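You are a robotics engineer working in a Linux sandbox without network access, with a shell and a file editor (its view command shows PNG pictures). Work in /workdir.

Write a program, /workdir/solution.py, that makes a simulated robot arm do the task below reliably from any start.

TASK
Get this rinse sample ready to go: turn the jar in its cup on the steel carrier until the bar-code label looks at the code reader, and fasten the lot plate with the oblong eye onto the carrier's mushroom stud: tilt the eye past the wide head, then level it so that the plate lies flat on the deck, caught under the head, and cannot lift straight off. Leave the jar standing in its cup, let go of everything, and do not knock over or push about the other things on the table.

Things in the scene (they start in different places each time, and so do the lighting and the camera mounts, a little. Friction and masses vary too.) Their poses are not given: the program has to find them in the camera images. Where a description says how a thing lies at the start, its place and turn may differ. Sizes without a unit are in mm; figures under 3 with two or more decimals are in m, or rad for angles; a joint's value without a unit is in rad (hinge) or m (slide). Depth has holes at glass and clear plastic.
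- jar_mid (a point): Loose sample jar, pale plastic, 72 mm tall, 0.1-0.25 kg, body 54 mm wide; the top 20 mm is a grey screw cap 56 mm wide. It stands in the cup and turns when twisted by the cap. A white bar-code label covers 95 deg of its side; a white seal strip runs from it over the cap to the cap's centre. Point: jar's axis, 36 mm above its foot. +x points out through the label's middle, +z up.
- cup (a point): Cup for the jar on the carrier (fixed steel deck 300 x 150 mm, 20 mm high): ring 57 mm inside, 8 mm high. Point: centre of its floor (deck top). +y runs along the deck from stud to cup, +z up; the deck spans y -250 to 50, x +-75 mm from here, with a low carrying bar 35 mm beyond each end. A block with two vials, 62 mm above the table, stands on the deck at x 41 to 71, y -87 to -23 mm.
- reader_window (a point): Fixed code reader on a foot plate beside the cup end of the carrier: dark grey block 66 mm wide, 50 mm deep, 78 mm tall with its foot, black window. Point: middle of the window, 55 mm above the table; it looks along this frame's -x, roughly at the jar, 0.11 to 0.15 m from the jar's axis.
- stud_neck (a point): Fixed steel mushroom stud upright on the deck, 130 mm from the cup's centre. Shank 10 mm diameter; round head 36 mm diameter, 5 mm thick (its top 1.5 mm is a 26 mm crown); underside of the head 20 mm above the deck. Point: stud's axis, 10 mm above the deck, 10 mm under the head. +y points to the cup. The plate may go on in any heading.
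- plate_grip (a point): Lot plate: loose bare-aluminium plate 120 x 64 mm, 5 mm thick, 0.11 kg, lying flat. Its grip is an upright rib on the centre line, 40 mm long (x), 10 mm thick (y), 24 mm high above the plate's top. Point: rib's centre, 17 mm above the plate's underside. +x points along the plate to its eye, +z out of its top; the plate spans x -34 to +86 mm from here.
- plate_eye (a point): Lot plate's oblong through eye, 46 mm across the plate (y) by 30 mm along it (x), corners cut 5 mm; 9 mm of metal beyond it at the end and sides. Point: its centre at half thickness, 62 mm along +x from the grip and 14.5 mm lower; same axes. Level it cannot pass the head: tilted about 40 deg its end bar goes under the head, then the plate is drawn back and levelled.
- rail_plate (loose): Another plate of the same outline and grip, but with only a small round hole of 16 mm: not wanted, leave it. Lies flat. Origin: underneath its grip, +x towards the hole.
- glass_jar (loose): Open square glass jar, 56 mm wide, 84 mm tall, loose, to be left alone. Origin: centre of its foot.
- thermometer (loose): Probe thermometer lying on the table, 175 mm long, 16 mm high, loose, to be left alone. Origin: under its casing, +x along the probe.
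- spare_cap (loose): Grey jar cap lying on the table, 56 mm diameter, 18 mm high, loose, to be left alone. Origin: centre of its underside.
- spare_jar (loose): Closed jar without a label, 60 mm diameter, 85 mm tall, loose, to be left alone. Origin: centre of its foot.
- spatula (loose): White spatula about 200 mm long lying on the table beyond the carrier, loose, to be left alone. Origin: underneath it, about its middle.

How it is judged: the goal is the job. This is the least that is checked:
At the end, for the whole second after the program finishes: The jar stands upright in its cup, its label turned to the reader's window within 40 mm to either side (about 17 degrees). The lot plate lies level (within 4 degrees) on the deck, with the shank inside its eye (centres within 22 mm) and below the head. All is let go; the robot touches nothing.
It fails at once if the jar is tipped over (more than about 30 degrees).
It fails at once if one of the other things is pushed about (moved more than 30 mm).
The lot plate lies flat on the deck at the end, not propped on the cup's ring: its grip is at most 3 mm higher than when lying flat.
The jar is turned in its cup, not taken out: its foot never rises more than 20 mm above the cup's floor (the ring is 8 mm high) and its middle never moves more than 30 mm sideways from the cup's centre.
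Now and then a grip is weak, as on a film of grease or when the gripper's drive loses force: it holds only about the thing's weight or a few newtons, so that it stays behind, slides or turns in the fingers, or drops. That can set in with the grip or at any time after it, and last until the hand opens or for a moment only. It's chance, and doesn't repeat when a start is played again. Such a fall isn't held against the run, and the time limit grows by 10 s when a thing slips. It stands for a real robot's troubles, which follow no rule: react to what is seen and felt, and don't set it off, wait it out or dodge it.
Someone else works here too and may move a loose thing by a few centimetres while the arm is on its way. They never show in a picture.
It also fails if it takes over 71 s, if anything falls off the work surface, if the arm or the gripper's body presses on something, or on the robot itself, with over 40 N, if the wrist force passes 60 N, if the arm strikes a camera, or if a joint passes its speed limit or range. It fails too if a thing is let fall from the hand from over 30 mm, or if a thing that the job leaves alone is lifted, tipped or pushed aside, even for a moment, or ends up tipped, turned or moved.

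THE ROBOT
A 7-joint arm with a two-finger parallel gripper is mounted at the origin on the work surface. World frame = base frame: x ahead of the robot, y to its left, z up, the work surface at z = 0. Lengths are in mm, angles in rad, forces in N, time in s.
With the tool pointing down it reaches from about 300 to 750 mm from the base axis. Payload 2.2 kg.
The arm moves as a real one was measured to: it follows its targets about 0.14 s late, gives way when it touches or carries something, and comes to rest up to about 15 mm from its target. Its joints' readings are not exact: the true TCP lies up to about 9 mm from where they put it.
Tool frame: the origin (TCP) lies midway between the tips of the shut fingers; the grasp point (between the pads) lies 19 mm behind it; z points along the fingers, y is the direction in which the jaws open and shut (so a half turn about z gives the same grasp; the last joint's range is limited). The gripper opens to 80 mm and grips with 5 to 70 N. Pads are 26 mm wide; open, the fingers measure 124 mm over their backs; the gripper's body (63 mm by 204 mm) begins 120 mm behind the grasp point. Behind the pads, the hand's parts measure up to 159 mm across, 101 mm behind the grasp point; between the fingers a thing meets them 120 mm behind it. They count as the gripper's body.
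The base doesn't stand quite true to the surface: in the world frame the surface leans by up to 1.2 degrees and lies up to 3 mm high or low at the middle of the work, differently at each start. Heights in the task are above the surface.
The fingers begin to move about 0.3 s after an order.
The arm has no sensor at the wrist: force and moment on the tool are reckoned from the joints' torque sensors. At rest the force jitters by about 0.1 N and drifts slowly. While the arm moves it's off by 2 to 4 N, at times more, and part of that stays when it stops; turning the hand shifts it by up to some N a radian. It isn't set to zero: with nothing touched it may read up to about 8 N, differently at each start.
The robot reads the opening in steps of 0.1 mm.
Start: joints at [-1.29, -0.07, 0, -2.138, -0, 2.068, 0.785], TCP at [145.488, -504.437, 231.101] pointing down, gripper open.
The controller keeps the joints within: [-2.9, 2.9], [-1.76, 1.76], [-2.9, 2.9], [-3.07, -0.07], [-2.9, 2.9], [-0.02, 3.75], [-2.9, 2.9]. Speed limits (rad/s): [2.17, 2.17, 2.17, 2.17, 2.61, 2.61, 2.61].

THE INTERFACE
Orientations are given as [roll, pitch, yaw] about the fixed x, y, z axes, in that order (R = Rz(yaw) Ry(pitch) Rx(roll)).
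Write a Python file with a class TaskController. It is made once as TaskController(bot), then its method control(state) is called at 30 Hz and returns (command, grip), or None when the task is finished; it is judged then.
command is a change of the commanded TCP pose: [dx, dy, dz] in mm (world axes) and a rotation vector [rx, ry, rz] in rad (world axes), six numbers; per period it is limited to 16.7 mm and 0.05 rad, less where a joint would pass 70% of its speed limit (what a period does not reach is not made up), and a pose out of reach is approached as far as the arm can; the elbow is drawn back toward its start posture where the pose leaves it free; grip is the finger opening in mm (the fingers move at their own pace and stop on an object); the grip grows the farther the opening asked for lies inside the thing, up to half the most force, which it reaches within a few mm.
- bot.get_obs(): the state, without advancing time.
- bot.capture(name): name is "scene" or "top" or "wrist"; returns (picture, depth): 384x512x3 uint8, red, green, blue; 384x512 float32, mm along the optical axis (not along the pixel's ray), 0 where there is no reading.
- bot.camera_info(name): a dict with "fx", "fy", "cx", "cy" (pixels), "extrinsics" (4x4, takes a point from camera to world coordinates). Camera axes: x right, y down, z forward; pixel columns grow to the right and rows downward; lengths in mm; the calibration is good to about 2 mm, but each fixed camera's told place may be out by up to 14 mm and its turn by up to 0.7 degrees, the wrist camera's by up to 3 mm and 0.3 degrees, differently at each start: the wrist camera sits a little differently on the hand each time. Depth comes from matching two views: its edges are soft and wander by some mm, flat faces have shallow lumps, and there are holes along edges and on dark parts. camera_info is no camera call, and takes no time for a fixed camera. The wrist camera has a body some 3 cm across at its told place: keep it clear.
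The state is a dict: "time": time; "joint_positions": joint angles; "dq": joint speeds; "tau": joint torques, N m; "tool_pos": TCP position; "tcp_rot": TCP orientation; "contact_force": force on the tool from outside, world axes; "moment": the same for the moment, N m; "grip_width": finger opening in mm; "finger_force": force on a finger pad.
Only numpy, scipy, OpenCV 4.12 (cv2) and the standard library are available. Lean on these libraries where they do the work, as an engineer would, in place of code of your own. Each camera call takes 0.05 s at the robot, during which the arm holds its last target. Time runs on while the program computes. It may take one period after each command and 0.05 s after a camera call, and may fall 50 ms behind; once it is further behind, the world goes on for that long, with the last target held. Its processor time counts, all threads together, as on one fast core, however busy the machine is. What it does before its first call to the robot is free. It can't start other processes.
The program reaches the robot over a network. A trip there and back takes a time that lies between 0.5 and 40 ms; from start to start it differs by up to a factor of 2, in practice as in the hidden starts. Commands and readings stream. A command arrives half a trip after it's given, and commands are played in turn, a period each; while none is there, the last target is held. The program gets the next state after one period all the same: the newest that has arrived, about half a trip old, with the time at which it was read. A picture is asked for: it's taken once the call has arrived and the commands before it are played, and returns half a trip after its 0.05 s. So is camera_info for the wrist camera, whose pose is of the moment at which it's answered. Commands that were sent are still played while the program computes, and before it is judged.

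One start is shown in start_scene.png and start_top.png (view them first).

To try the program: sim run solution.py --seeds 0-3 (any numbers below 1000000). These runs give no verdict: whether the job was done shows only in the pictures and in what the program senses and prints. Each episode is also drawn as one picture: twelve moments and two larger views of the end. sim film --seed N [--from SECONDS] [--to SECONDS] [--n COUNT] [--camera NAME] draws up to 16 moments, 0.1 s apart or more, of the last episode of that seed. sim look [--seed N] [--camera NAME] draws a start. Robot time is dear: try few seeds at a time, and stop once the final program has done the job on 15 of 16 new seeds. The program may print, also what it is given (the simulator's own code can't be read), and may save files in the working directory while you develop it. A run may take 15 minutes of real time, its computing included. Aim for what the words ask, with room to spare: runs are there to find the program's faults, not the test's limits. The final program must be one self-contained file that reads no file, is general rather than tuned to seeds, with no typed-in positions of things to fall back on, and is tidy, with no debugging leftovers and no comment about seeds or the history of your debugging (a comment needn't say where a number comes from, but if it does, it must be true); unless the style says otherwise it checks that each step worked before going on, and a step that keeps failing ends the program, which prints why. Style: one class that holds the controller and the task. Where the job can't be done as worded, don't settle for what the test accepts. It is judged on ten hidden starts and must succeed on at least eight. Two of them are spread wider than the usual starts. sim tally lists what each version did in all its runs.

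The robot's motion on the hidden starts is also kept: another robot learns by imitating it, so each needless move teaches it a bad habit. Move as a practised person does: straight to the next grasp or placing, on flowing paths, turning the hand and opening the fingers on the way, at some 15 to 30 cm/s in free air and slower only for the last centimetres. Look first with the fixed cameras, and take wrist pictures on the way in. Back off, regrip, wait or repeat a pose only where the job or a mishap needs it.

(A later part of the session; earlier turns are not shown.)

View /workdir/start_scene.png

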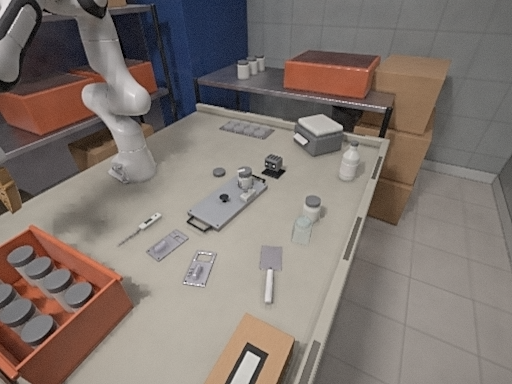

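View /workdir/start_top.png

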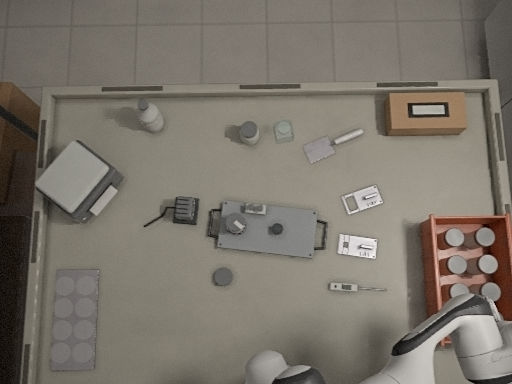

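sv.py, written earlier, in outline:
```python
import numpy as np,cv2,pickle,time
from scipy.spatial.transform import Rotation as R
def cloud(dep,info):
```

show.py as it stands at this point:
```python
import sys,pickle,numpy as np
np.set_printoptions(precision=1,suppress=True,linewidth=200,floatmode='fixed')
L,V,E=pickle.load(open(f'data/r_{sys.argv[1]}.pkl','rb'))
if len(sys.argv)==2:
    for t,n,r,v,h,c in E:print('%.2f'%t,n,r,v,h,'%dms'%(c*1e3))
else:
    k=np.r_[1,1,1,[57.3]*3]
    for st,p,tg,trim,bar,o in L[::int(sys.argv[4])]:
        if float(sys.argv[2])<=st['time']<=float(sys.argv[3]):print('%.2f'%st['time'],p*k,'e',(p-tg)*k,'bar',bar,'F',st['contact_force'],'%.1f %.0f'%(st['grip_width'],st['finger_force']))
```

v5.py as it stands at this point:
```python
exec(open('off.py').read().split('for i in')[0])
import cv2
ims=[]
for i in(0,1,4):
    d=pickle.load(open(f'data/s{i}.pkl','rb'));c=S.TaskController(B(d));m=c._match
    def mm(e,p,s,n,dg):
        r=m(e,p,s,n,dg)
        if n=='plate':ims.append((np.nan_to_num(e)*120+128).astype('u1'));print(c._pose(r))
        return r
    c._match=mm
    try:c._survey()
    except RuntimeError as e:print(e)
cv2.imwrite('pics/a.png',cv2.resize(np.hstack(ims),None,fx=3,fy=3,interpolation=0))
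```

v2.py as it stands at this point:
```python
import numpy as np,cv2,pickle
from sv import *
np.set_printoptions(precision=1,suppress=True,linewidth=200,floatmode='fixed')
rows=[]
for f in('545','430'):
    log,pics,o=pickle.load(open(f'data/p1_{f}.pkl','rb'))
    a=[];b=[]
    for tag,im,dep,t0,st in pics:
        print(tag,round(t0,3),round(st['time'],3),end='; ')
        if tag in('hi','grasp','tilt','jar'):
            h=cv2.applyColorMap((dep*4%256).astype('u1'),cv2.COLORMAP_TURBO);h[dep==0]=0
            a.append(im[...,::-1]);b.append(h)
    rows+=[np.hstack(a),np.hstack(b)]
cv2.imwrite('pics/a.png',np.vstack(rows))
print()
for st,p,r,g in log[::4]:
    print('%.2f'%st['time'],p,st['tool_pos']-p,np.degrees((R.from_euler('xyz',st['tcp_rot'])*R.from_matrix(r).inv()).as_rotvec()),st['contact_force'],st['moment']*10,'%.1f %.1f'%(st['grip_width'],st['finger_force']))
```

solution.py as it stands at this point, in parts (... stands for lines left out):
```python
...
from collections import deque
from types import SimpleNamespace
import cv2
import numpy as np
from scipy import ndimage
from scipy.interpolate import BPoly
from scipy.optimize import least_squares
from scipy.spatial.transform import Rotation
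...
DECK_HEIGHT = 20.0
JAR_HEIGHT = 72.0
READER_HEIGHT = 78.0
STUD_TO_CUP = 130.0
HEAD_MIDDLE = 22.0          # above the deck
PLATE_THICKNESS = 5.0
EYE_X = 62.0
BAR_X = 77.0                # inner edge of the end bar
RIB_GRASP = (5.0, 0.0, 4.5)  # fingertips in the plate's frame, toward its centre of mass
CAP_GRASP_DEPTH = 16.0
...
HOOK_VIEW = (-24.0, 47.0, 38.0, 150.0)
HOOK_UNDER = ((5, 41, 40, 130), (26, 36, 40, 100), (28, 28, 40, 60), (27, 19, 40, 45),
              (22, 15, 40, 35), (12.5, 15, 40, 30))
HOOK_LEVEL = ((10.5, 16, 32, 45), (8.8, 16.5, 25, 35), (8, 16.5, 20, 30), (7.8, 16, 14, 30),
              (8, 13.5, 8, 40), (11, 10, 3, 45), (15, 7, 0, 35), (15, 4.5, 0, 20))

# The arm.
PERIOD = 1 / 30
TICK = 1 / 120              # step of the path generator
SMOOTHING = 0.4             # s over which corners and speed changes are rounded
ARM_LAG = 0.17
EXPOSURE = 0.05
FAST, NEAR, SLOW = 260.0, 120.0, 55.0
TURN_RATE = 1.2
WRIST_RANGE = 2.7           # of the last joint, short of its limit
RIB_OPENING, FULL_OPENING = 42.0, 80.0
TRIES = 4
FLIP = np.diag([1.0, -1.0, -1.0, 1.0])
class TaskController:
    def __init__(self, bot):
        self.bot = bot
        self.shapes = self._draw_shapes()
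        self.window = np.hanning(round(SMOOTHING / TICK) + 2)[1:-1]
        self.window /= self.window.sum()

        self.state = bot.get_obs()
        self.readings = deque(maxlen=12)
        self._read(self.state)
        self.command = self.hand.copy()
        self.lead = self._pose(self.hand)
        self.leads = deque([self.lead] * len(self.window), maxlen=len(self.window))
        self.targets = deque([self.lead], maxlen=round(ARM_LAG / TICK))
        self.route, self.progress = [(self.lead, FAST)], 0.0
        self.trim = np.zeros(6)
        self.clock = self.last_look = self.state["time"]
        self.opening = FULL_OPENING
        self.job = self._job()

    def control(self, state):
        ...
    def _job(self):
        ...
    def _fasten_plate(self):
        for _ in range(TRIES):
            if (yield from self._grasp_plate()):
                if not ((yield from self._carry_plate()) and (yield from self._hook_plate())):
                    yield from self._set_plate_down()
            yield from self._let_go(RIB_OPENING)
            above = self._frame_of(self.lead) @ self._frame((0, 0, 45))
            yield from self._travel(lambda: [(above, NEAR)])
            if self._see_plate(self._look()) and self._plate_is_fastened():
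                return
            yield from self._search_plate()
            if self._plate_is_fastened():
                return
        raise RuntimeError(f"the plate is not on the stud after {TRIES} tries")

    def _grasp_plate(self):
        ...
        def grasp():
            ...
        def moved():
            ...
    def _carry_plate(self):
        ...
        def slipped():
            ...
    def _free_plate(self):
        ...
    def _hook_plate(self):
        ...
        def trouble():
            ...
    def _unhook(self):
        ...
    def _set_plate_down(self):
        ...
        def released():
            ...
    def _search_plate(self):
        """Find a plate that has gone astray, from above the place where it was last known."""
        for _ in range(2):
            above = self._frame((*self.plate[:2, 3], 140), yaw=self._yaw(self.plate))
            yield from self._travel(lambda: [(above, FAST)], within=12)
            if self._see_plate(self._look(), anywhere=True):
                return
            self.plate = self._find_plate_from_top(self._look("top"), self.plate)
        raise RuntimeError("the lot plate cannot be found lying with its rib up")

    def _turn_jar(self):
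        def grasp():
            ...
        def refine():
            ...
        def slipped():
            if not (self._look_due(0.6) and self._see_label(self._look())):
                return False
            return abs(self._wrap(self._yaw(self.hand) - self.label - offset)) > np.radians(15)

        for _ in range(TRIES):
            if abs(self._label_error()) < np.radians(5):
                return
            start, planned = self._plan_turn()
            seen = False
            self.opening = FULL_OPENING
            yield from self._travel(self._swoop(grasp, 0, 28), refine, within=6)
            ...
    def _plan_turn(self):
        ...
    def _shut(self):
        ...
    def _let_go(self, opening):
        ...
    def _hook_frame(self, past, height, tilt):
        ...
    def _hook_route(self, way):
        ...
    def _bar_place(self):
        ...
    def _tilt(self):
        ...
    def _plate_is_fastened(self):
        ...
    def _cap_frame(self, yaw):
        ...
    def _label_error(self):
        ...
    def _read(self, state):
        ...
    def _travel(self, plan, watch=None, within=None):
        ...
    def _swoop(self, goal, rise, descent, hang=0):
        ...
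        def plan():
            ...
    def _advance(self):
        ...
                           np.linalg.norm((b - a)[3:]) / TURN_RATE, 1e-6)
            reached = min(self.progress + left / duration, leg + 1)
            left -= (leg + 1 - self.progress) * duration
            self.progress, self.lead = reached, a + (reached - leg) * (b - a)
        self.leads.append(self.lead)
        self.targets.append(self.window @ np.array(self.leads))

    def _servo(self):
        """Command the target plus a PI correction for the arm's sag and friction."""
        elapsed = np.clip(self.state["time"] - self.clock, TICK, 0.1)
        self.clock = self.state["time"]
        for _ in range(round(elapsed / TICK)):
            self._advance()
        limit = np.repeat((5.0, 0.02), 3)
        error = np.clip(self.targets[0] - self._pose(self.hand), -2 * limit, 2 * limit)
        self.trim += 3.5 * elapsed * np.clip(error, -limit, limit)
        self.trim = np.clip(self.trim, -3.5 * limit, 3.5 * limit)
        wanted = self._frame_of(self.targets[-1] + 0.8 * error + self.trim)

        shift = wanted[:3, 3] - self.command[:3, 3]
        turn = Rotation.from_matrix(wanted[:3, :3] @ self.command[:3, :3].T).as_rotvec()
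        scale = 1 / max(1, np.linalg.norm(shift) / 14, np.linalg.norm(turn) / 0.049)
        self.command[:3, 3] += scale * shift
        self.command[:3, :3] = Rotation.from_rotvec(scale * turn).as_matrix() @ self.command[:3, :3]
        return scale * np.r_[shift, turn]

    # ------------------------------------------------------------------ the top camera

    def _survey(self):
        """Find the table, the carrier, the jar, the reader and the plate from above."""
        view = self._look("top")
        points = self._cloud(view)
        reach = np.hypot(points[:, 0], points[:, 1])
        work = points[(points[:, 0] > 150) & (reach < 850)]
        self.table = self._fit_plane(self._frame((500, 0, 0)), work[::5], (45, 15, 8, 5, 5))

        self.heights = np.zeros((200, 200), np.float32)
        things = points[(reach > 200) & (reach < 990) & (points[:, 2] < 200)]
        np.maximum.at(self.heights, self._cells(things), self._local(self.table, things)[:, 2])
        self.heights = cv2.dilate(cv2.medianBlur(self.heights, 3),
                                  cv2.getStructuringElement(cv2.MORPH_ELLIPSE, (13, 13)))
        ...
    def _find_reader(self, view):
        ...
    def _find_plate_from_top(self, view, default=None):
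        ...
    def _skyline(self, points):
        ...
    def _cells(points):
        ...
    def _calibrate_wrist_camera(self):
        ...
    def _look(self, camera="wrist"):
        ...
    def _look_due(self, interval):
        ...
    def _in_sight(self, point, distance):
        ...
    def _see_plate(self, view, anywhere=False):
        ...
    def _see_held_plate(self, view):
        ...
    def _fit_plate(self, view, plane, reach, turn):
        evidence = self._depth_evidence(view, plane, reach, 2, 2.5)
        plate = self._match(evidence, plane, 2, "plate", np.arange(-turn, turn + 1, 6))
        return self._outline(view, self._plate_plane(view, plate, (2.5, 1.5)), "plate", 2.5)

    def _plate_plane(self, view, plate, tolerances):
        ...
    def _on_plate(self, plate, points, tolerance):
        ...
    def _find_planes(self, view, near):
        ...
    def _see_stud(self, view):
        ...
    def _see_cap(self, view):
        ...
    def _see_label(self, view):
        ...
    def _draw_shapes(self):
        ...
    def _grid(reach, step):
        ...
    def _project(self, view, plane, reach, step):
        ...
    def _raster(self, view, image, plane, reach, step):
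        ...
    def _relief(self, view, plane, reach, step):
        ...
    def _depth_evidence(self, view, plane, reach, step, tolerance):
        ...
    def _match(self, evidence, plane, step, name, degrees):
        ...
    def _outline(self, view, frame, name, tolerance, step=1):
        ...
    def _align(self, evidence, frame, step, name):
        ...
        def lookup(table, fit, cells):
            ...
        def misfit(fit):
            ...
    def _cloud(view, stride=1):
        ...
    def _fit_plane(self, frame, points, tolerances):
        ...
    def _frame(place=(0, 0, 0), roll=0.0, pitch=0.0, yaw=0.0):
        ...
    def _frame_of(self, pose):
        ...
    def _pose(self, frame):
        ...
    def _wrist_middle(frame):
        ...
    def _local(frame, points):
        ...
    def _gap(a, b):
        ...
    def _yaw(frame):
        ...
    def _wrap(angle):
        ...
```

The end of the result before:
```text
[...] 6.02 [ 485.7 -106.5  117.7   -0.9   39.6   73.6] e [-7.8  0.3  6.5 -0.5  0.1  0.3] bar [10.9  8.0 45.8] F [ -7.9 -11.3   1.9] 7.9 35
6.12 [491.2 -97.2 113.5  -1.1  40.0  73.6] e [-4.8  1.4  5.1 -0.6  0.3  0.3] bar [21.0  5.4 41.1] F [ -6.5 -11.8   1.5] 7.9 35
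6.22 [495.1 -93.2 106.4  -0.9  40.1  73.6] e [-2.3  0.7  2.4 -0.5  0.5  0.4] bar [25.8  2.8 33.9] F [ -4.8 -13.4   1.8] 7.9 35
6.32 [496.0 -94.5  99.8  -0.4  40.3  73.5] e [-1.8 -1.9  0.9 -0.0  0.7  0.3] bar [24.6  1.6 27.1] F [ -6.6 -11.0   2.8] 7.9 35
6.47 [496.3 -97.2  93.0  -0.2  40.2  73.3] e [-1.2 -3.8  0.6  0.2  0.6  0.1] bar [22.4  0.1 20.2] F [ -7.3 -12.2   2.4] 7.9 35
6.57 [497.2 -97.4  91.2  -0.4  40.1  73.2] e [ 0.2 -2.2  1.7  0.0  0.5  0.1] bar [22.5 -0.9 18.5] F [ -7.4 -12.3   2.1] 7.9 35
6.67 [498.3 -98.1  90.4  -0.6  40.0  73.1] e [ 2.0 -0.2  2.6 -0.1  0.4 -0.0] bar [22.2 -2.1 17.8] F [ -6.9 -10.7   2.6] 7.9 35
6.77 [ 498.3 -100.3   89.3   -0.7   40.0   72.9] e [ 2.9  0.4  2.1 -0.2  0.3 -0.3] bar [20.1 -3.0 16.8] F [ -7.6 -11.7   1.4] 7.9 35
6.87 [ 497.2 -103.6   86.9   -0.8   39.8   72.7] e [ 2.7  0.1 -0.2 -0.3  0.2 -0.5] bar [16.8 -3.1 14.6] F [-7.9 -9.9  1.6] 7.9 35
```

```bash
cd /workdir; python3 show.py 24095 6.9 10.3 3
cat > vv.py <<'E'
import sys,pickle,numpy as np,cv2
L,V,E=pickle.load(open(f'data/r_{sys.argv[1]}.pkl','rb'));ims=[]
for t,v,k in V:
    if float(sys.argv[2])<=t<=float(sys.argv[3]):
        im=cv2.resize(v.rgb[30:250,170:390,::-1],None,fx=2.2,fy=2.2,interpolation=cv2.INTER_CUBIC)
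        a=np.linspace(0,6.28,24)
        for F,r,z in((k['stud'],18,23.5),(k['cap'],28,0)):
            p=(v.lens@(np.linalg.inv(v.camera)@F@np.array([r*np.cos(a),r*np.sin(a),z+0*a,1+0*a]))[:3])
            for u,w in ((p[:2]/p[2]).T-[169.5,29.5])*2.2:cv2.circle(im,(int(u),int(w)),1,(0,0,255),-1)
        cv2.putText(im,'%.2f'%t,(5,20),0,.7,(0,255,255),2);ims.append(im)
ims=ims[:16];ims+=[ims[0]*0]*(-len(ims)%4)
cv2.imwrite('pics/a.png',np.vstack([np.hstack(ims[i:i+4]) for i in range(0,len(ims),4)]))
E
python3 vv.py 24095 5 11.1
cat > idn.py <<'E'
from sv import *
from scipy.signal import savgol_filter as sg
from scipy.optimize import least_squares
np.set_printoptions(precision=3,suppress=True,linewidth=200)
DH=[(0,333,0),(0,0,-90),(0,316,90),(82.5,0,90),(-82.5,384,-90),(0,0,90),(88,0,90)]
def jac(q,p):
    T=np.eye(4);J=[]
    for (a,d,al),t in zip(DH,q):
        A=np.eye(4);A[:3,:3]=R.from_euler('XZ',[np.radians(al),t]).as_matrix();A[:3,3]=[a,0,0]+A[:3,2]*d;T=T@A
        J.append(np.r_[np.cross(T[:3,2],p-T[:3,3])/1000,T[:3,2]])
    return np.array(J).T,(p-T[:3,3])@T[:3,:3]
for f in('545','430'):
    log,pics,o=pickle.load(open(f'data/p1_{f}.pkl','rb'))
    t=np.array([l[0]['time'] for l in log]);tt=np.arange(.2,t[-1],1/60);I=lambda A,d=0:np.array([np.interp(tt-d,t,c) for c in np.array(A).T]).T
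    x=I([l[0]['tool_pos'] for l in log]);q=I([l[0]['joint_positions'] for l in log]);dq=I([l[0]['dq'] for l in log])
    v=sg(x,9,3,1,1/60,axis=0);a=sg(x,11,3,2,1/60,axis=0);k=x[:,2]>15
    print(jac(q[300],x[300])[1])
    G=[]
    for qq,xx in zip(q,x):
        J=jac(qq,xx)[0];K=J.T@np.diag([400]*3+[15]*3)@J+np.diag([40,30,50,25,35,25,10]);G.append((J@np.linalg.inv(K))[:3]*1000)
    G=np.array(G)
    for d in(0,.02,.04,.06):
        e=I([l[1] for l in log],d)-x
        A=np.concatenate([v[...,None]*np.eye(3),a[...,None]*np.eye(3),G,G*np.tanh(dq/.02)[:,None]],-1)
        for n in(13,20):
            c=np.linalg.lstsq(A[k][...,:n].reshape(-1,n),e[k].ravel(),rcond=1e-5)[0];print(d,(A[k][...,:n]@c-e[k]).std(0),c[:6],c[13:])
E
python3 idn.py
```

View /workdir/pics/a.png

```text
7.02 [ 496.8 -107.7   80.7   -1.0   38.7   72.2] e [ 3.7  0.4 -5.1 -0.5  0.6 -0.9] bar [13.6 -4.2  9.4] F [ -6.8 -12.8   1.4] 7.9 35
7.12 [ 496.8 -109.1   78.2   -0.5   36.6   72.7] e [ 4.6  2.2 -5.1 -0.0  1.3 -0.5] bar [13.9 -4.1  9.0] F [ -7.0 -11.0   3.3] 7.9 35
7.22 [ 496.6 -111.7   77.1   -0.3   32.9   72.9] e [ 5.3  2.5 -3.3  0.1  0.7 -0.2] bar [14.1 -4.5 11.7] F [ -5.8 -10.4   0.8] 7.9 35
7.32 [ 494.4 -118.3   77.3   -0.5   29.6   72.8] e [ 3.8 -1.6 -0.3 -0.1  0.2 -0.4] bar [ 9.5 -4.4 15.5] F [ -6.4 -14.1   1.0] 7.9 35
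7.42 [ 491.3 -121.8   76.2   -0.7   26.7   72.6] e [ 1.3 -2.9  1.3 -0.3 -0.1 -0.5] bar [ 7.0 -2.6 17.7] F [ -6.6 -14.1   0.3] 7.9 35
7.57 [ 486.9 -121.6   72.1   -0.3   23.7   72.9] e [-2.3 -0.0  1.2 -0.0  0.5 -0.2] bar [ 8.3  1.9 17.9] F [ -6.6 -12.4   0.6] 7.9 35
7.67 [ 487.4 -119.6   67.3   -0.1   21.1   73.1] e [-1.5  3.4 -1.1  0.2  0.2 -0.0] bar [11.6  2.3 16.1] F [ -6.1 -11.4  -0.4] 7.9 35
7.77 [ 488.3 -123.0   63.7   -0.1   19.0   73.2] e [-0.2  1.3 -1.9  0.2 -0.0  0.0] bar [ 9.5  0.5 15.0] F [ -5.5 -12.2  -1.1] 7.9 35
7.87 [ 488.3 -126.8   61.1   -0.2   17.0   73.0] e [ 0.1 -1.5 -1.6  0.2 -0.1 -0.1] bar [ 6.6 -0.7 14.9] F [ -5.6 -12.2   0.1] 7.9 35
8.03 [ 487.3 -126.6   57.4   -0.2   13.7   73.2] e [-0.5 -0.1 -0.3  0.2  0.1 -0.1] bar [ 7.5  0.5 15.3] F [ -6.7 -12.7  -0.9] 7.9 35
8.12 [ 486.6 -125.5   54.7   -0.1   11.6   73.1] e [-1.0  1.5  0.8  0.2  0.3 -0.1] bar [ 8.9  1.5 15.2] F [ -7.1 -12.4  -0.8] 7.9 35
8.22 [ 486.6 -124.6   50.8   -0.1    8.7   73.2] e [-1.0  2.6  0.9  0.2 -0.3  0.0] bar [10.5  1.8 14.9] F [ -8.3 -13.2  -0.7] 7.9 35
8.32 [ 485.3 -127.6   47.7   -0.2    6.6   73.0] e [-2.3 -1.0  2.1  0.1 -0.2 -0.0] bar [ 7.6  2.0 14.5] F [ -7.3 -15.4  -0.3] 7.9 35
8.43 [ 484.1 -128.8   45.2   -0.3    4.7   72.8] e [-3.8 -3.3  3.7 -0.0  0.0 -0.1] bar [ 6.3  2.5 14.4] F [ -7.6 -14.3  -2.0] 7.9 35
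8.57 [ 484.8 -124.5   41.1   -0.3    2.3   72.9] e [-3.7 -1.1  4.9 -0.1  0.1 -0.0] bar [10.9  3.1 13.2] F [ -7.7 -14.1  -2.9] 7.9 35
8.68 [ 486.2 -121.0   37.2   -0.3    1.1   73.0] e [-2.7  1.1  3.9 -0.1  0.1  0.0] bar [14.7  2.8 10.7] F [ -6.7 -13.8  -2.5] 7.9 35
8.78 [ 486.3 -120.1   32.5   -0.2    0.5   73.1] e [-2.8  1.5  1.3 -0.0 -0.1  0.1] bar [15.6  3.1  6.8] F [ -6.1 -13.5  -3.4] 7.9 35
8.88 [ 486.5 -121.2   30.7   -0.2    0.4   73.1] e [-2.8  0.4  0.4 -0.1 -0.1 -0.0] bar [14.6  2.7  5.2] F [ -6.8 -12.8  -2.8] 7.9 35
8.97 [ 486.3 -121.7   30.7   -0.2    0.4   73.2] e [-2.9 -0.2  0.6 -0.1 -0.1 -0.1] bar [14.0  2.7  5.1] F [ -7.5 -14.0  -2.6] 7.9 35
9.12 [ 486.5 -121.0   30.6   -0.2    0.3   73.2] e [-2.8  0.6  0.5 -0.1 -0.1  0.0] bar [14.4  2.5  5.1] F [ -8.2 -14.2  -2.7] 7.9 35
9.22 [ 486.9 -120.6   30.6   -0.2    0.3   73.3] e [-2.4  0.9  0.5 -0.1 -0.1  0.0] bar [14.8  2.2  5.1] F [ -8.3 -14.2  -1.8] 7.9 35
9.32 [ 487.6 -120.7   30.6   -0.2    0.3   73.4] e [-1.8  0.7  0.6 -0.1 -0.0 -0.0] bar [14.9  1.6  5.1] F [ -7.6 -13.5  -1.2] 7.9 35
9.43 [ 488.3 -120.9   30.6   -0.3    0.3   73.5] e [-1.2  0.3  0.6 -0.1  0.0 -0.0] bar [14.9  1.1  5.1] F [ -7.9 -13.9  -2.3] 7.9 35
9.53 [ 488.7 -121.1   30.6   -0.3    0.3   73.5] e [-0.7  0.1  0.6 -0.1  0.0 -0.0] bar [14.8  0.7  5.1] F [ -6.8 -14.2  -2.7] 7.9 35
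9.62 [ 489.2 -121.2   30.8   -0.3    0.3   73.6] e [-0.3 -0.0  0.8 -0.1 -0.0  0.0] bar [14.9  0.2  5.3] F [ -7.0 -14.3  -2.4] 11.3 0
9.72 [ 489.3 -121.1   30.6   -0.3    0.2   73.6] e [-0.1  0.0  0.6 -0.1 -0.0  0.0] bar [15.0  0.1  5.1] F [ -7.0 -15.5  -2.4] 20.3 0
9.82 [ 489.2 -121.0   30.2   -0.3    0.2   73.6] e [-0.3  0.1  0.2 -0.1 -0.0  0.0] bar [15.0  0.3  4.7] F [ -6.9 -15.4  -1.9] 30.2 0
9.93 [ 489.5 -121.1   30.3   -0.3    0.2   73.6] e [ 0.1  0.0 -0.2 -0.1 -0.0  0.0] bar [15.0 -0.0  4.8] F [ -6.9 -15.4  -0.6] 39.5 0
10.03 [ 491.2 -121.5   31.5   -0.4    0.2   73.6] e [ 1.8 -0.4 -2.9 -0.2 -0.0  0.0] bar [15.1 -1.8  6.1] F [ -9.0 -14.4  -3.3] 41.7 0
10.18 [ 493.2 -122.0   38.6   -0.1    0.2   73.6] e [  3.8  -1.0 -10.9   0.1  -0.0   0.0] bar [15.2 -3.9 13.1] F [ -5.8 -14.9  -4.5] 42.0 0
10.28 [ 494.0 -122.2   50.2    0.0    0.2   73.5] e [  4.6  -1.2 -11.2   0.3  -0.0  -0.0] bar [15.4 -4.7 24.7] F [ -6.0 -15.6  -4.3] 42.0 0
[ -0.001  -0.001 312.3  ]
0 [2.74  3.664 2.842] [0.196 0.14  0.196 0.022 0.018 0.017] []
0 [2.069 1.648 2.107] [0.188 0.136 0.139 0.022 0.014 0.018] [-0.916  1.634 -0.362  1.539  2.282  0.683  1.023]
0.02 [2.687 3.584 2.757] [0.177 0.122 0.18  0.02  0.017 0.014] []
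0.02 [1.979 1.525 2.039] [0.169 0.118 0.124 0.02  0.012 0.015] [-0.886  1.596 -0.336  1.548  2.354  0.691  1.058]
0.04 [2.642 3.544 2.697] [0.157 0.103 0.164 0.017 0.015 0.012] []
0.04 [1.898 1.466 2.   ] [0.15  0.1   0.109 0.017 0.01  0.013] [-0.847  1.561 -0.32   1.555  2.464  0.701  1.106]
0.06 [2.602 3.534 2.654] [0.138 0.085 0.146 0.015 0.013 0.01 ] []
0.06 [1.825 1.46  1.981] [0.131 0.082 0.092 0.015 0.008 0.011] [-0.803  1.527 -0.315  1.562  2.598  0.712  1.163]
[  0.   -0.  312.3]
0 [3.658 3.299 3.477] [0.183 0.152 0.209 0.014 0.019 0.019] []
0 [2.12  2.143 2.657] [0.152 0.138 0.15  0.015 0.015 0.017] [0.069 1.87  1.549 1.74  2.219 0.008 0.237]
0.02 [3.628 3.104 3.345] [0.164 0.134 0.194 0.012 0.017 0.017] []
0.02 [2.003 1.962 2.52 ] [0.135 0.122 0.136 0.013 0.013 0.015] [ 0.048  1.847  1.353  1.722  2.032 -0.01   0.166]
0.04 [3.604 3.009 3.239] [0.145 0.115 0.178 0.01  0.015 0.015] []
0.04 [1.907 1.898 2.414] [0.117 0.105 0.121 0.011 0.011 0.013] [ 0.044  1.828  1.194  1.71   1.908 -0.016  0.117]
0.06 [3.584 2.993 3.156] [0.126 0.097 0.162 0.009 0.012 0.013] []
0.06 [1.832 1.919 2.337] [0.099 0.088 0.105 0.01  0.009 0.011] [ 0.054  1.812  1.08   1.706  1.847 -0.012  0.092]
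```

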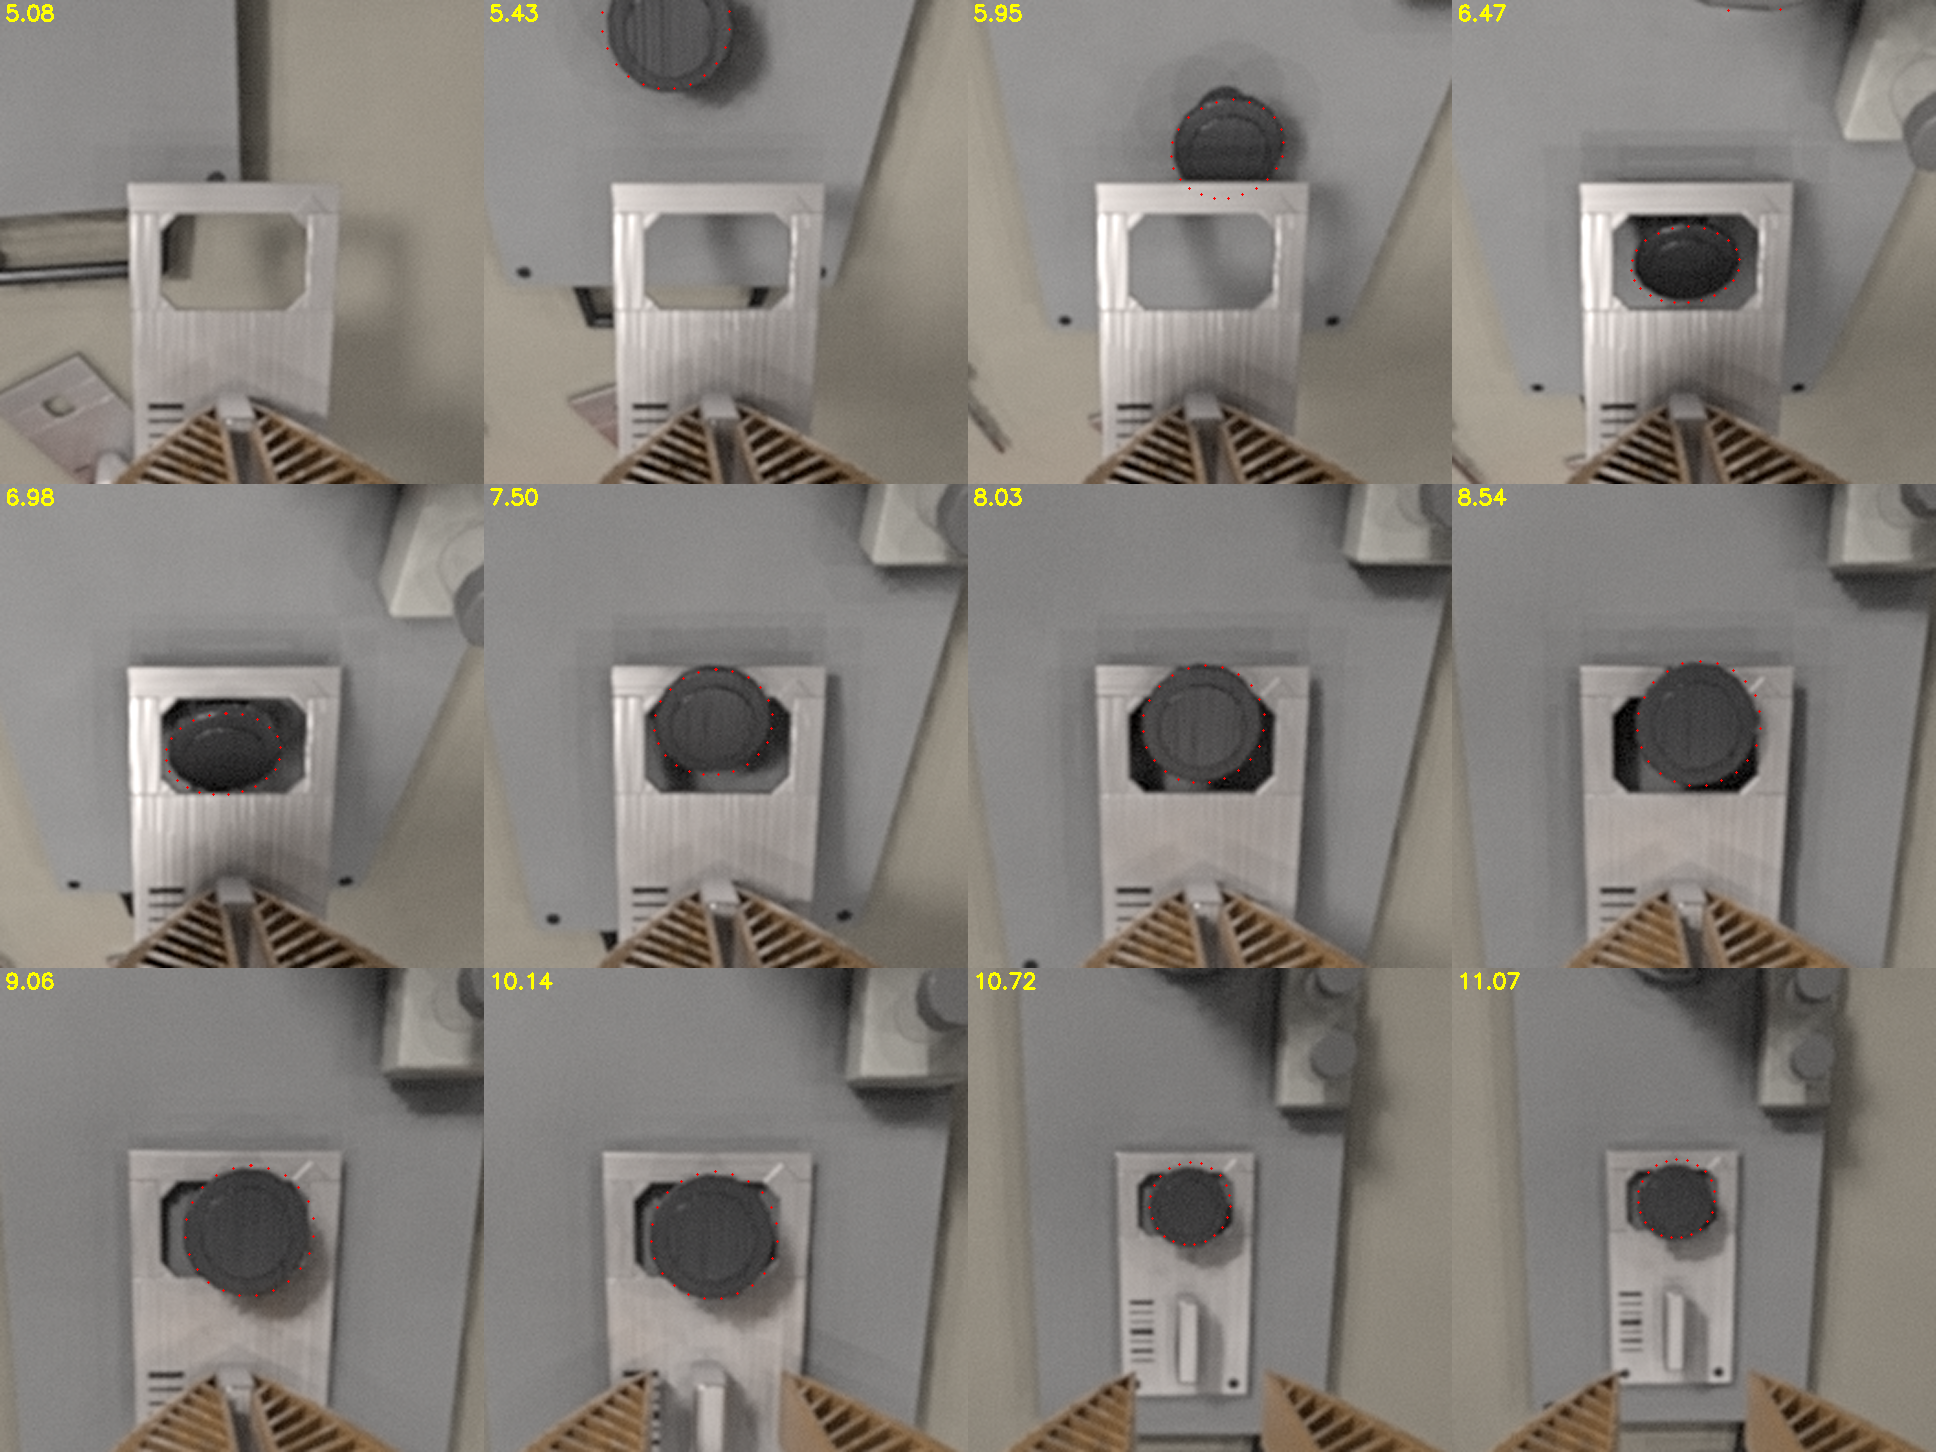

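```bash
cd /workdir; cat > idn2.py <<'E'
exec(open('idn.py').read().split('for f in')[0])
for f in('545','430'):
    log,pics,o=pickle.load(open(f'data/p1_{f}.pkl','rb'))
    t=np.array([l[0]['time'] for l in log]);tt=np.arange(.2,t[-1],1/60);I=lambda A,d=0:np.array([np.interp(tt-d,t,c) for c in np.array(A).T]).T
    x=I([l[0]['tool_pos'] for l in log]);q=I([l[0]['joint_positions'] for l in log]);dq=sg(q,9,3,1,1/60,axis=0)
    rr=R.from_euler('xyz',I(np.unwrap([l[0]['tcp_rot'] for l in log],axis=0)))
    a=sg(x,11,3,2,1/60,axis=0);k=(x[:,2]>15)&(np.linalg.norm(dq,axis=1)>.04);d=.05
    rc=R.from_euler('xyz',I(np.unwrap([R.from_matrix(l[2]).as_euler('xyz') for l in log],axis=0),d))
    e=np.c_[I([l[1] for l in log],d)-x,(rc*rr.inv()).as_rotvec()*200];W=np.r_[[1000]*3,[200]*3][:,None]
    Js=np.array([jac(qq,xx)[0] for qq,xx in zip(q,x)])
    for back,kx,kr in((0,400,15),(312,400,15),(200,400,15),(312,750,15),(0,0,0)):
        Jf=np.array([jac(qq,xx)[0] for qq,xx in zip(q,x-back*rr.as_matrix()[:,:,2])])
        K=Jf.transpose(0,2,1)@np.diag([kx]*3+[kr]*3)@Jf+np.diag([40,30,50,25,35,25,10]);G=W*(Js@np.linalg.inv(K))
        v=(W*Js)@dq[...,None]
        A=np.concatenate([v,np.c_[a,0*a][...,None],G,G*np.tanh(dq/.02)[:,None],G*dq[:,None]],-1)
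        for n in(9,16,23):
            c=np.linalg.lstsq(A[k][...,:n].reshape(-1,n),e[k].ravel(),rcond=1e-5)[0];print(back,kx,(A[k][...,:n]@c-e[k]).std(0).round(1),c[:2],c[9:].round(2))
E
python3 idn2.py
cat > pid.py <<'E'
import numpy as np
def sim(kp,ki,kd,delay,m,b):
    x=v=0;I=0;U=[];pe=0;X=[];dt=1/600
    for i in range(2400):
        if i%20==0:
            e=-x;I+=ki*e/30;u=kp*e+I+kd*(e-pe)*30;pe=e
        U.append(u);ud=U[max(0,i-int(delay/dt))];v+=dt*(ud+5*min(1,i/90)-x-b*v)/m;x+=v*dt;X.append(x)
    return np.array(X)
res=[]
for kp in(0,.4,.8,1.2,1.6):
  for ki in(2,3.5,5,7):
    for kd in(0,.05,.1,.15,.2):
        S=[sim(kp,ki,kd,d,m,b) for d in(.02,.06) for m,b in((.016,.13),(.01,.09),(.003,.1))]
        res.append((round(max(abs(s).mean()*4 for s in S),2),round(max(abs(s).max() for s in S),1),kp,ki,kd))
print(sorted(res)[:10],[r for r in res if r[2:]==(.8,3.5,0)])
E
python3 pid.py | sed 's/np.float64//g'
```

```text
0 400 [5.1 4.5 4.1 2.5 1.5 1.3] [0.141 0.012] []
0 400 [3.2 2.  2.6 1.8 1.4 1.1] [0.109 0.011] [-0.35  2.04  0.05  1.93  1.2   0.48  0.46]
0 400 [2.7 1.6 2.5 1.9 1.6 1. ] [0.106 0.011] [ 0.36  1.71  0.01  1.14  1.44  0.34  0.38 -6.31  1.88 11.44  4.44 -0.15  1.65  0.3 ]
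312 400 [5.2 4.4 3.9 2.1 1.4 1.4] [0.143 0.011] []
312 400 [2.9 1.8 2.3 1.6 1.3 0.7] [0.119 0.01 ] [0.74 1.92 0.24 0.86 0.8  0.2  0.4 ]
312 400 [2.6 1.8 2.4 1.6 1.1 0.7] [0.123 0.01 ] [  1.27   1.33   1.21   0.84   0.98   0.29   0.44  -4.54   3.36 -12.71  -0.1   -0.74  -0.28  -0.17]
200 400 [5.2 4.4 4.  2.2 1.4 1.3] [0.142 0.012] []
200 400 [2.9 1.7 2.4 1.5 0.7 0.8] [0.111 0.01 ] [0.78 2.26 0.42 1.52 1.   0.31 0.47]
200 400 [2.6 1.7 2.3 1.5 0.7 0.9] [0.108 0.01 ] [ 1.21  1.68  1.13  1.16  1.17  0.34  0.39 -2.55  3.46 -6.33  2.01 -0.5   0.26  0.24]
312 750 [5.2 4.3 3.8 2.1 1.4 1.3] [0.141 0.011] []
312 750 [3.  2.  2.6 1.6 1.3 0.7] [0.122 0.009] [ 1.25  2.28 -0.    1.16  0.75  0.17  0.37]
312 750 [2.7 1.9 2.6 1.6 1.2 0.7] [0.126 0.009] [  2.13   1.34   1.32   1.42   0.99   0.31   0.45  -6.6    6.23 -18.35  -1.91  -0.83  -0.41  -0.24]
0 0 [4.7 4.7 4.  2.2 1.7 1.2] [0.142 0.012] []
0 0 [4.4 3.2 3.6 1.7 1.4 1.2] [0.132 0.01 ] [-0.01  0.19 -0.09  0.2   0.49  0.15  0.15]
0 0 [3.9 2.9 3.6 1.7 1.4 1.1] [0.113 0.011] [ 0.14  0.15  0.22  0.07  0.67  0.09  0.21 -0.08  1.23 -1.89  1.36  0.04  1.03 -0.01]
0 400 [4.  3.7 3.8 1.9 1.8 1.5] [0.131 0.013] []
0 400 [2.2 2.4 2.3 1.3 1.5 1. ] [0.112 0.011] [-0.01  1.7   0.05  1.57  1.05  0.36  0.44]
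0 400 [1.9 2.2 2.3 1.3 1.5 1. ] [0.11  0.011] [-0.02  1.17  1.    1.15  1.35  0.27  0.34 -0.24  3.55 -8.04  3.71 -0.88  0.68  0.21]
312 400 [4.1 3.7 3.7 1.8 1.8 1.7] [0.133 0.013] []
312 400 [2.2 2.4 2.3 1.4 1.7 1.2] [0.12  0.012] [0.82 1.6  0.14 0.74 0.77 0.15 0.36]
312 400 [1.9 2.2 2.3 1.4 1.7 1.2] [0.123 0.011] [ 0.41  0.95  0.58  0.74  0.97  0.1   0.36 -0.14  4.19 -7.26  0.03 -1.05  0.3  -0.07]
200 400 [4.  3.6 3.7 1.9 1.8 1.6] [0.133 0.013] []
200 400 [2.  2.3 2.2 1.1 1.4 1.1] [0.112 0.011] [0.79 1.89 0.45 1.27 0.95 0.22 0.45]
200 400 [1.8 2.1 2.2 1.1 1.3 1.2] [0.108 0.011] [ 0.44  1.24  0.95  1.06  1.17  0.13  0.31  2.56  4.6  -6.02  2.2  -0.61  0.67  0.3 ]
312 750 [4.1 3.6 3.6 1.8 1.8 1.7] [0.134 0.013] []
312 750 [2.2 2.4 2.6 1.4 1.9 1.3] [0.123 0.012] [ 1.18  1.92 -0.01  1.02  0.69  0.09  0.32]
312 750 [1.9 2.2 2.5 1.5 1.8 1.3] [0.127 0.011] [  0.29   0.91   0.73   1.27   0.94   0.09   0.35   0.59   6.76 -14.33  -1.82  -1.32   0.14  -0.16]
0 0 [4.1 3.7 3.8 1.8 1.8 1.6] [0.133 0.013] []
0 0 [3.5 3.3 2.7 1.5 1.6 1.1] [0.12  0.012] [ 0.13  0.24 -0.02  0.2   0.57  0.14  0.17]
0 0 [3.2 3.1 2.8 1.5 1.7 1.2] [0.115 0.011] [ 0.13  0.26  0.11  0.11  0.65  0.07  0.18  0.13  0.24 -0.9   0.9  -0.09  0.53  0.02]
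[((1.27), (3.5), 0.8, 5, 0.05), ((1.37), (3.4), 0.4, 5, 0.1), ((1.43), (3.6), 0.8, 3.5, 0.05), ((1.45), (3.3), 0.4, 7, 0.1), ((1.46), (3.9), 0.4, 3.5, 0.05), ((1.55), (3.1), 0.8, 7, 0.1), ((1.57), (3.4), 0.4, 3.5, 0.1), ((1.6), (3.8), 0.4, 5, 0.05), ((1.72), (3.5), 0.8, 7, 0.05), ((1.75), (3.4), 1.2, 3.5, 0.05)] [((2.74), (4.1), 0.8, 3.5, 0)]
```

```bash
cd /workdir; cat > ed.py <<'E'
class Ed:
    def __enter__(s):s.t=open('solution.py').read();return s
    def __exit__(s,e,*a):
        if e is None:open('solution.py','w').write(s.t);open('dev.py','w').write(s.t+open('devtail.py').read())
    def r(s,a,b):assert s.t.count(a)==1,(s.t.count(a),a);s.t=s.t.replace(a,b)
    def span(s,a,b,n):i=s.t.index(a);j=s.t.index(b,i);s.t=s.t[:i]+n+s.t[j:]
E
python3 - <<'E'
from ed import Ed
with Ed() as e:
    e.r('ARM_LAG = 0.17','ARM_LAG = 0.165')
    e.r('FLIP = np','''LINKS = ((0, 333, 0), (0, 0, -90), (0, 316, 90), (82.5, 0, 90), (-82.5, 384, -90),
         (0, 0, 90), (88, 0, 90))                       # a, d, alpha (degrees)
JOINT_FRICTION = np.array([0.8, 1.9, 0.4, 1.3, 0.9, 0.25, 0.45])    # N m
JOINT_STIFFNESS = np.diag([40, 30, 50, 25, 35, 25, 10])             # N m/rad
HAND_STIFFNESS = np.diag([400, 400, 400, 15, 15, 15])               # N/m, N m/rad
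FLIP = np''')
    e.r("        self.trim = np.zeros(6)\n","        self.error, self.trim = np.zeros(6), np.zeros(6)\n")
    e.span('    def _servo','        shift = wanted','''    def _servo(self):
        """Command the target, with allowance for inertia and friction and a PID correction."""
        elapsed = np.clip(self.state["time"] - self.clock, TICK, 0.1)
        self.clock = self.state["time"]
        for _ in range(round(elapsed / TICK)):
            self._advance()
        before, now, after = self.targets[2], self.targets[8], self.targets[14]
        velocity = (after - before) / (12 * TICK)
        acceleration = (after - 2 * now + before) / (6 * TICK) ** 2
        allowance = self._friction_offset(velocity) + np.r_[0.005 * acceleration[:3], 0, 0, 0]

        limit = np.repeat((4.0, 0.02), 3)
        error = np.clip(self.targets[0] - self._pose(self.hand), -3 * limit, 3 * limit)
        rate, self.error = (error - self.error) / max(elapsed, PERIOD), error
        self.trim += 4.5 * elapsed * np.clip(error, -limit, limit)
        self.trim = np.clip(self.trim, -4 * limit, 4 * limit)
        wanted = self._frame_of(self.targets[-1] + allowance + 0.7 * error + 0.065 * rate + self.trim)

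''')
    e.r('''        return scale * np.r_[shift, turn]
''','''        return scale * np.r_[shift, turn]

    def _friction_offset(self, velocity):
        """How far the pose command must lead for the compliant arm to overcome joint friction."""
        joint, joints = np.eye(4), []
        for (a, d, alpha), angle in zip(LINKS, self.state["joint_positions"]):
            joint = joint @ self._frame((a, 0, 0), np.radians(alpha)) @ self._frame((0, 0, d), yaw=angle)
            joints.append(joint[:3, 2:].T)
        tip, body = (np.array([np.r_[np.cross(axis, point - origin) / 1000, axis]
                               for axis, origin in joints]).T
                     for point in (self.hand[:3, 3], self.hand[:3] @ (0, 0, 200, 1)))
        to_twist = np.diag([1e-3, 1e-3, 1e-3, 0, 0, 1])
        to_twist[3:, 3:5] = self._frame(pitch=self.lead[4], yaw=self._yaw(self.hand))[:3, :2]
        tip = np.linalg.solve(to_twist, tip)
        torque = JOINT_FRICTION * np.tanh(np.linalg.pinv(tip) @ velocity / 0.025)
        return tip @ np.linalg.solve(body.T @ HAND_STIFFNESS @ body + JOINT_STIFFNESS, torque)
''')
    e.span('            above = self._frame_of(self.lead) @ self._frame((0, 0, 45))','            yield from self._search_plate()','''            if self._see_plate(self._look()) and self._plate_is_fastened():
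                return
''')
    e.r('''last known."""
''','''last known."""
        clear = self._frame_of(self.lead) @ self._frame((0, 0, 30))
        yield from self._travel(lambda: [(clear, NEAR)])
''')
    e.r('''        return self._outline(view, self._plate_plane(view, plate, (2.5, 1.5)), "plate", 2.5)
''','''        if turn > 90:
            turned = plate @ self._frame((52, 0, 0), yaw=np.pi)
            plate = max(plate, turned, key=lambda frame: self._rib_score(view, frame))
        return self._outline(view, self._plate_plane(view, plate, (2.5, 1.5)), "plate", 2.5)

    def _rib_score(self, view, plate):
        """Points where the rib's top should be, less those beside it."""
        x, y, z = self._local(plate, self._cloud(view, 2)).T
        across = abs(y[(abs(x) < 20) & (abs(z - 22) < 7)])
        return np.sum(across < 7) - np.sum(abs(across - 14) < 5)
''')
    e.r('self._swoop(grasp, 0, 28)','self._swoop(grasp, 30, 28)')
E
cat > rp.py <<'E'
import pickle,numpy as np,solution as S,sys
np.set_printoptions(precision=2,suppress=True,linewidth=200)
exec(open('off.py').read().split('for i in')[0])
def load(tag):
    L,V,E=pickle.load(open(f'data/r_{tag}.pkl','rb'));c=S.TaskController(B({'st':L[0][0]}))
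    for t,v,k in V[2:]:
        c.__dict__.update(k);c.hand=v.hand;c.mount=np.linalg.inv(v.hand)@v.camera;c.plate_home=c.plate;yield t,v,c
E
python3 - <<'E'
from rp import *
import cv2
ims=[]
for t,v,c in load(24095):
    if 5.4<t<11:
        s=c.stud;print(t,c._see_stud(v),c._local(s,c.stud[:3,3]))
    if 9<t<11:
        e=c._depth_evidence(v,c.plate,100,1,2.5);ims.append((np.nan_to_num(e)*120+128).astype('u1'))
        print(c._pose(c.plate),c._see_plate(v),c._pose(c.plate),c._see_plate(v,True),c._pose(c.plate))
cv2.imwrite('pics/a.png',cv2.resize(np.hstack(ims),None,fx=3,fy=3,interpolation=0))
E
```

View /workdir/pics/a.png

```text
5.4333 True [-1.31 -1.46  0.95]
5.95 True [ 0.97 -0.54  0.14]
6.4667 True [ 0.82 -0.74  0.3 ]
6.9833 True [ 0.93 -0.59  0.16]
7.5 False [0. 0. 0.]
8.025 True [0.5  0.16 0.19]
8.5417 True [0.17 0.43 0.12]
9.0583 True [-0.42  0.58  0.64]
[ 482.71 -131.35   42.47   -0.      0.05    1.28] False [ 482.71 -131.35   42.47   -0.      0.05    1.28] False [ 482.71 -131.35   42.47   -0.      0.05    1.28]
10.1417 True [-0.79  0.4   1.97]
[ 484.85 -126.04   29.47   -0.     -0.      1.28] False [ 484.85 -126.04   29.47   -0.     -0.      1.28] False [ 484.85 -126.04   29.47   -0.     -0.      1.28]
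10.725 True [-2.23  0.17  1.38]
[ 484.85 -126.04   29.47   -0.     -0.      1.28] True [ 487.46 -126.21   29.31   -0.     -0.      1.29] True [ 491.2  -113.61   29.36    0.      0.     -1.87]
```

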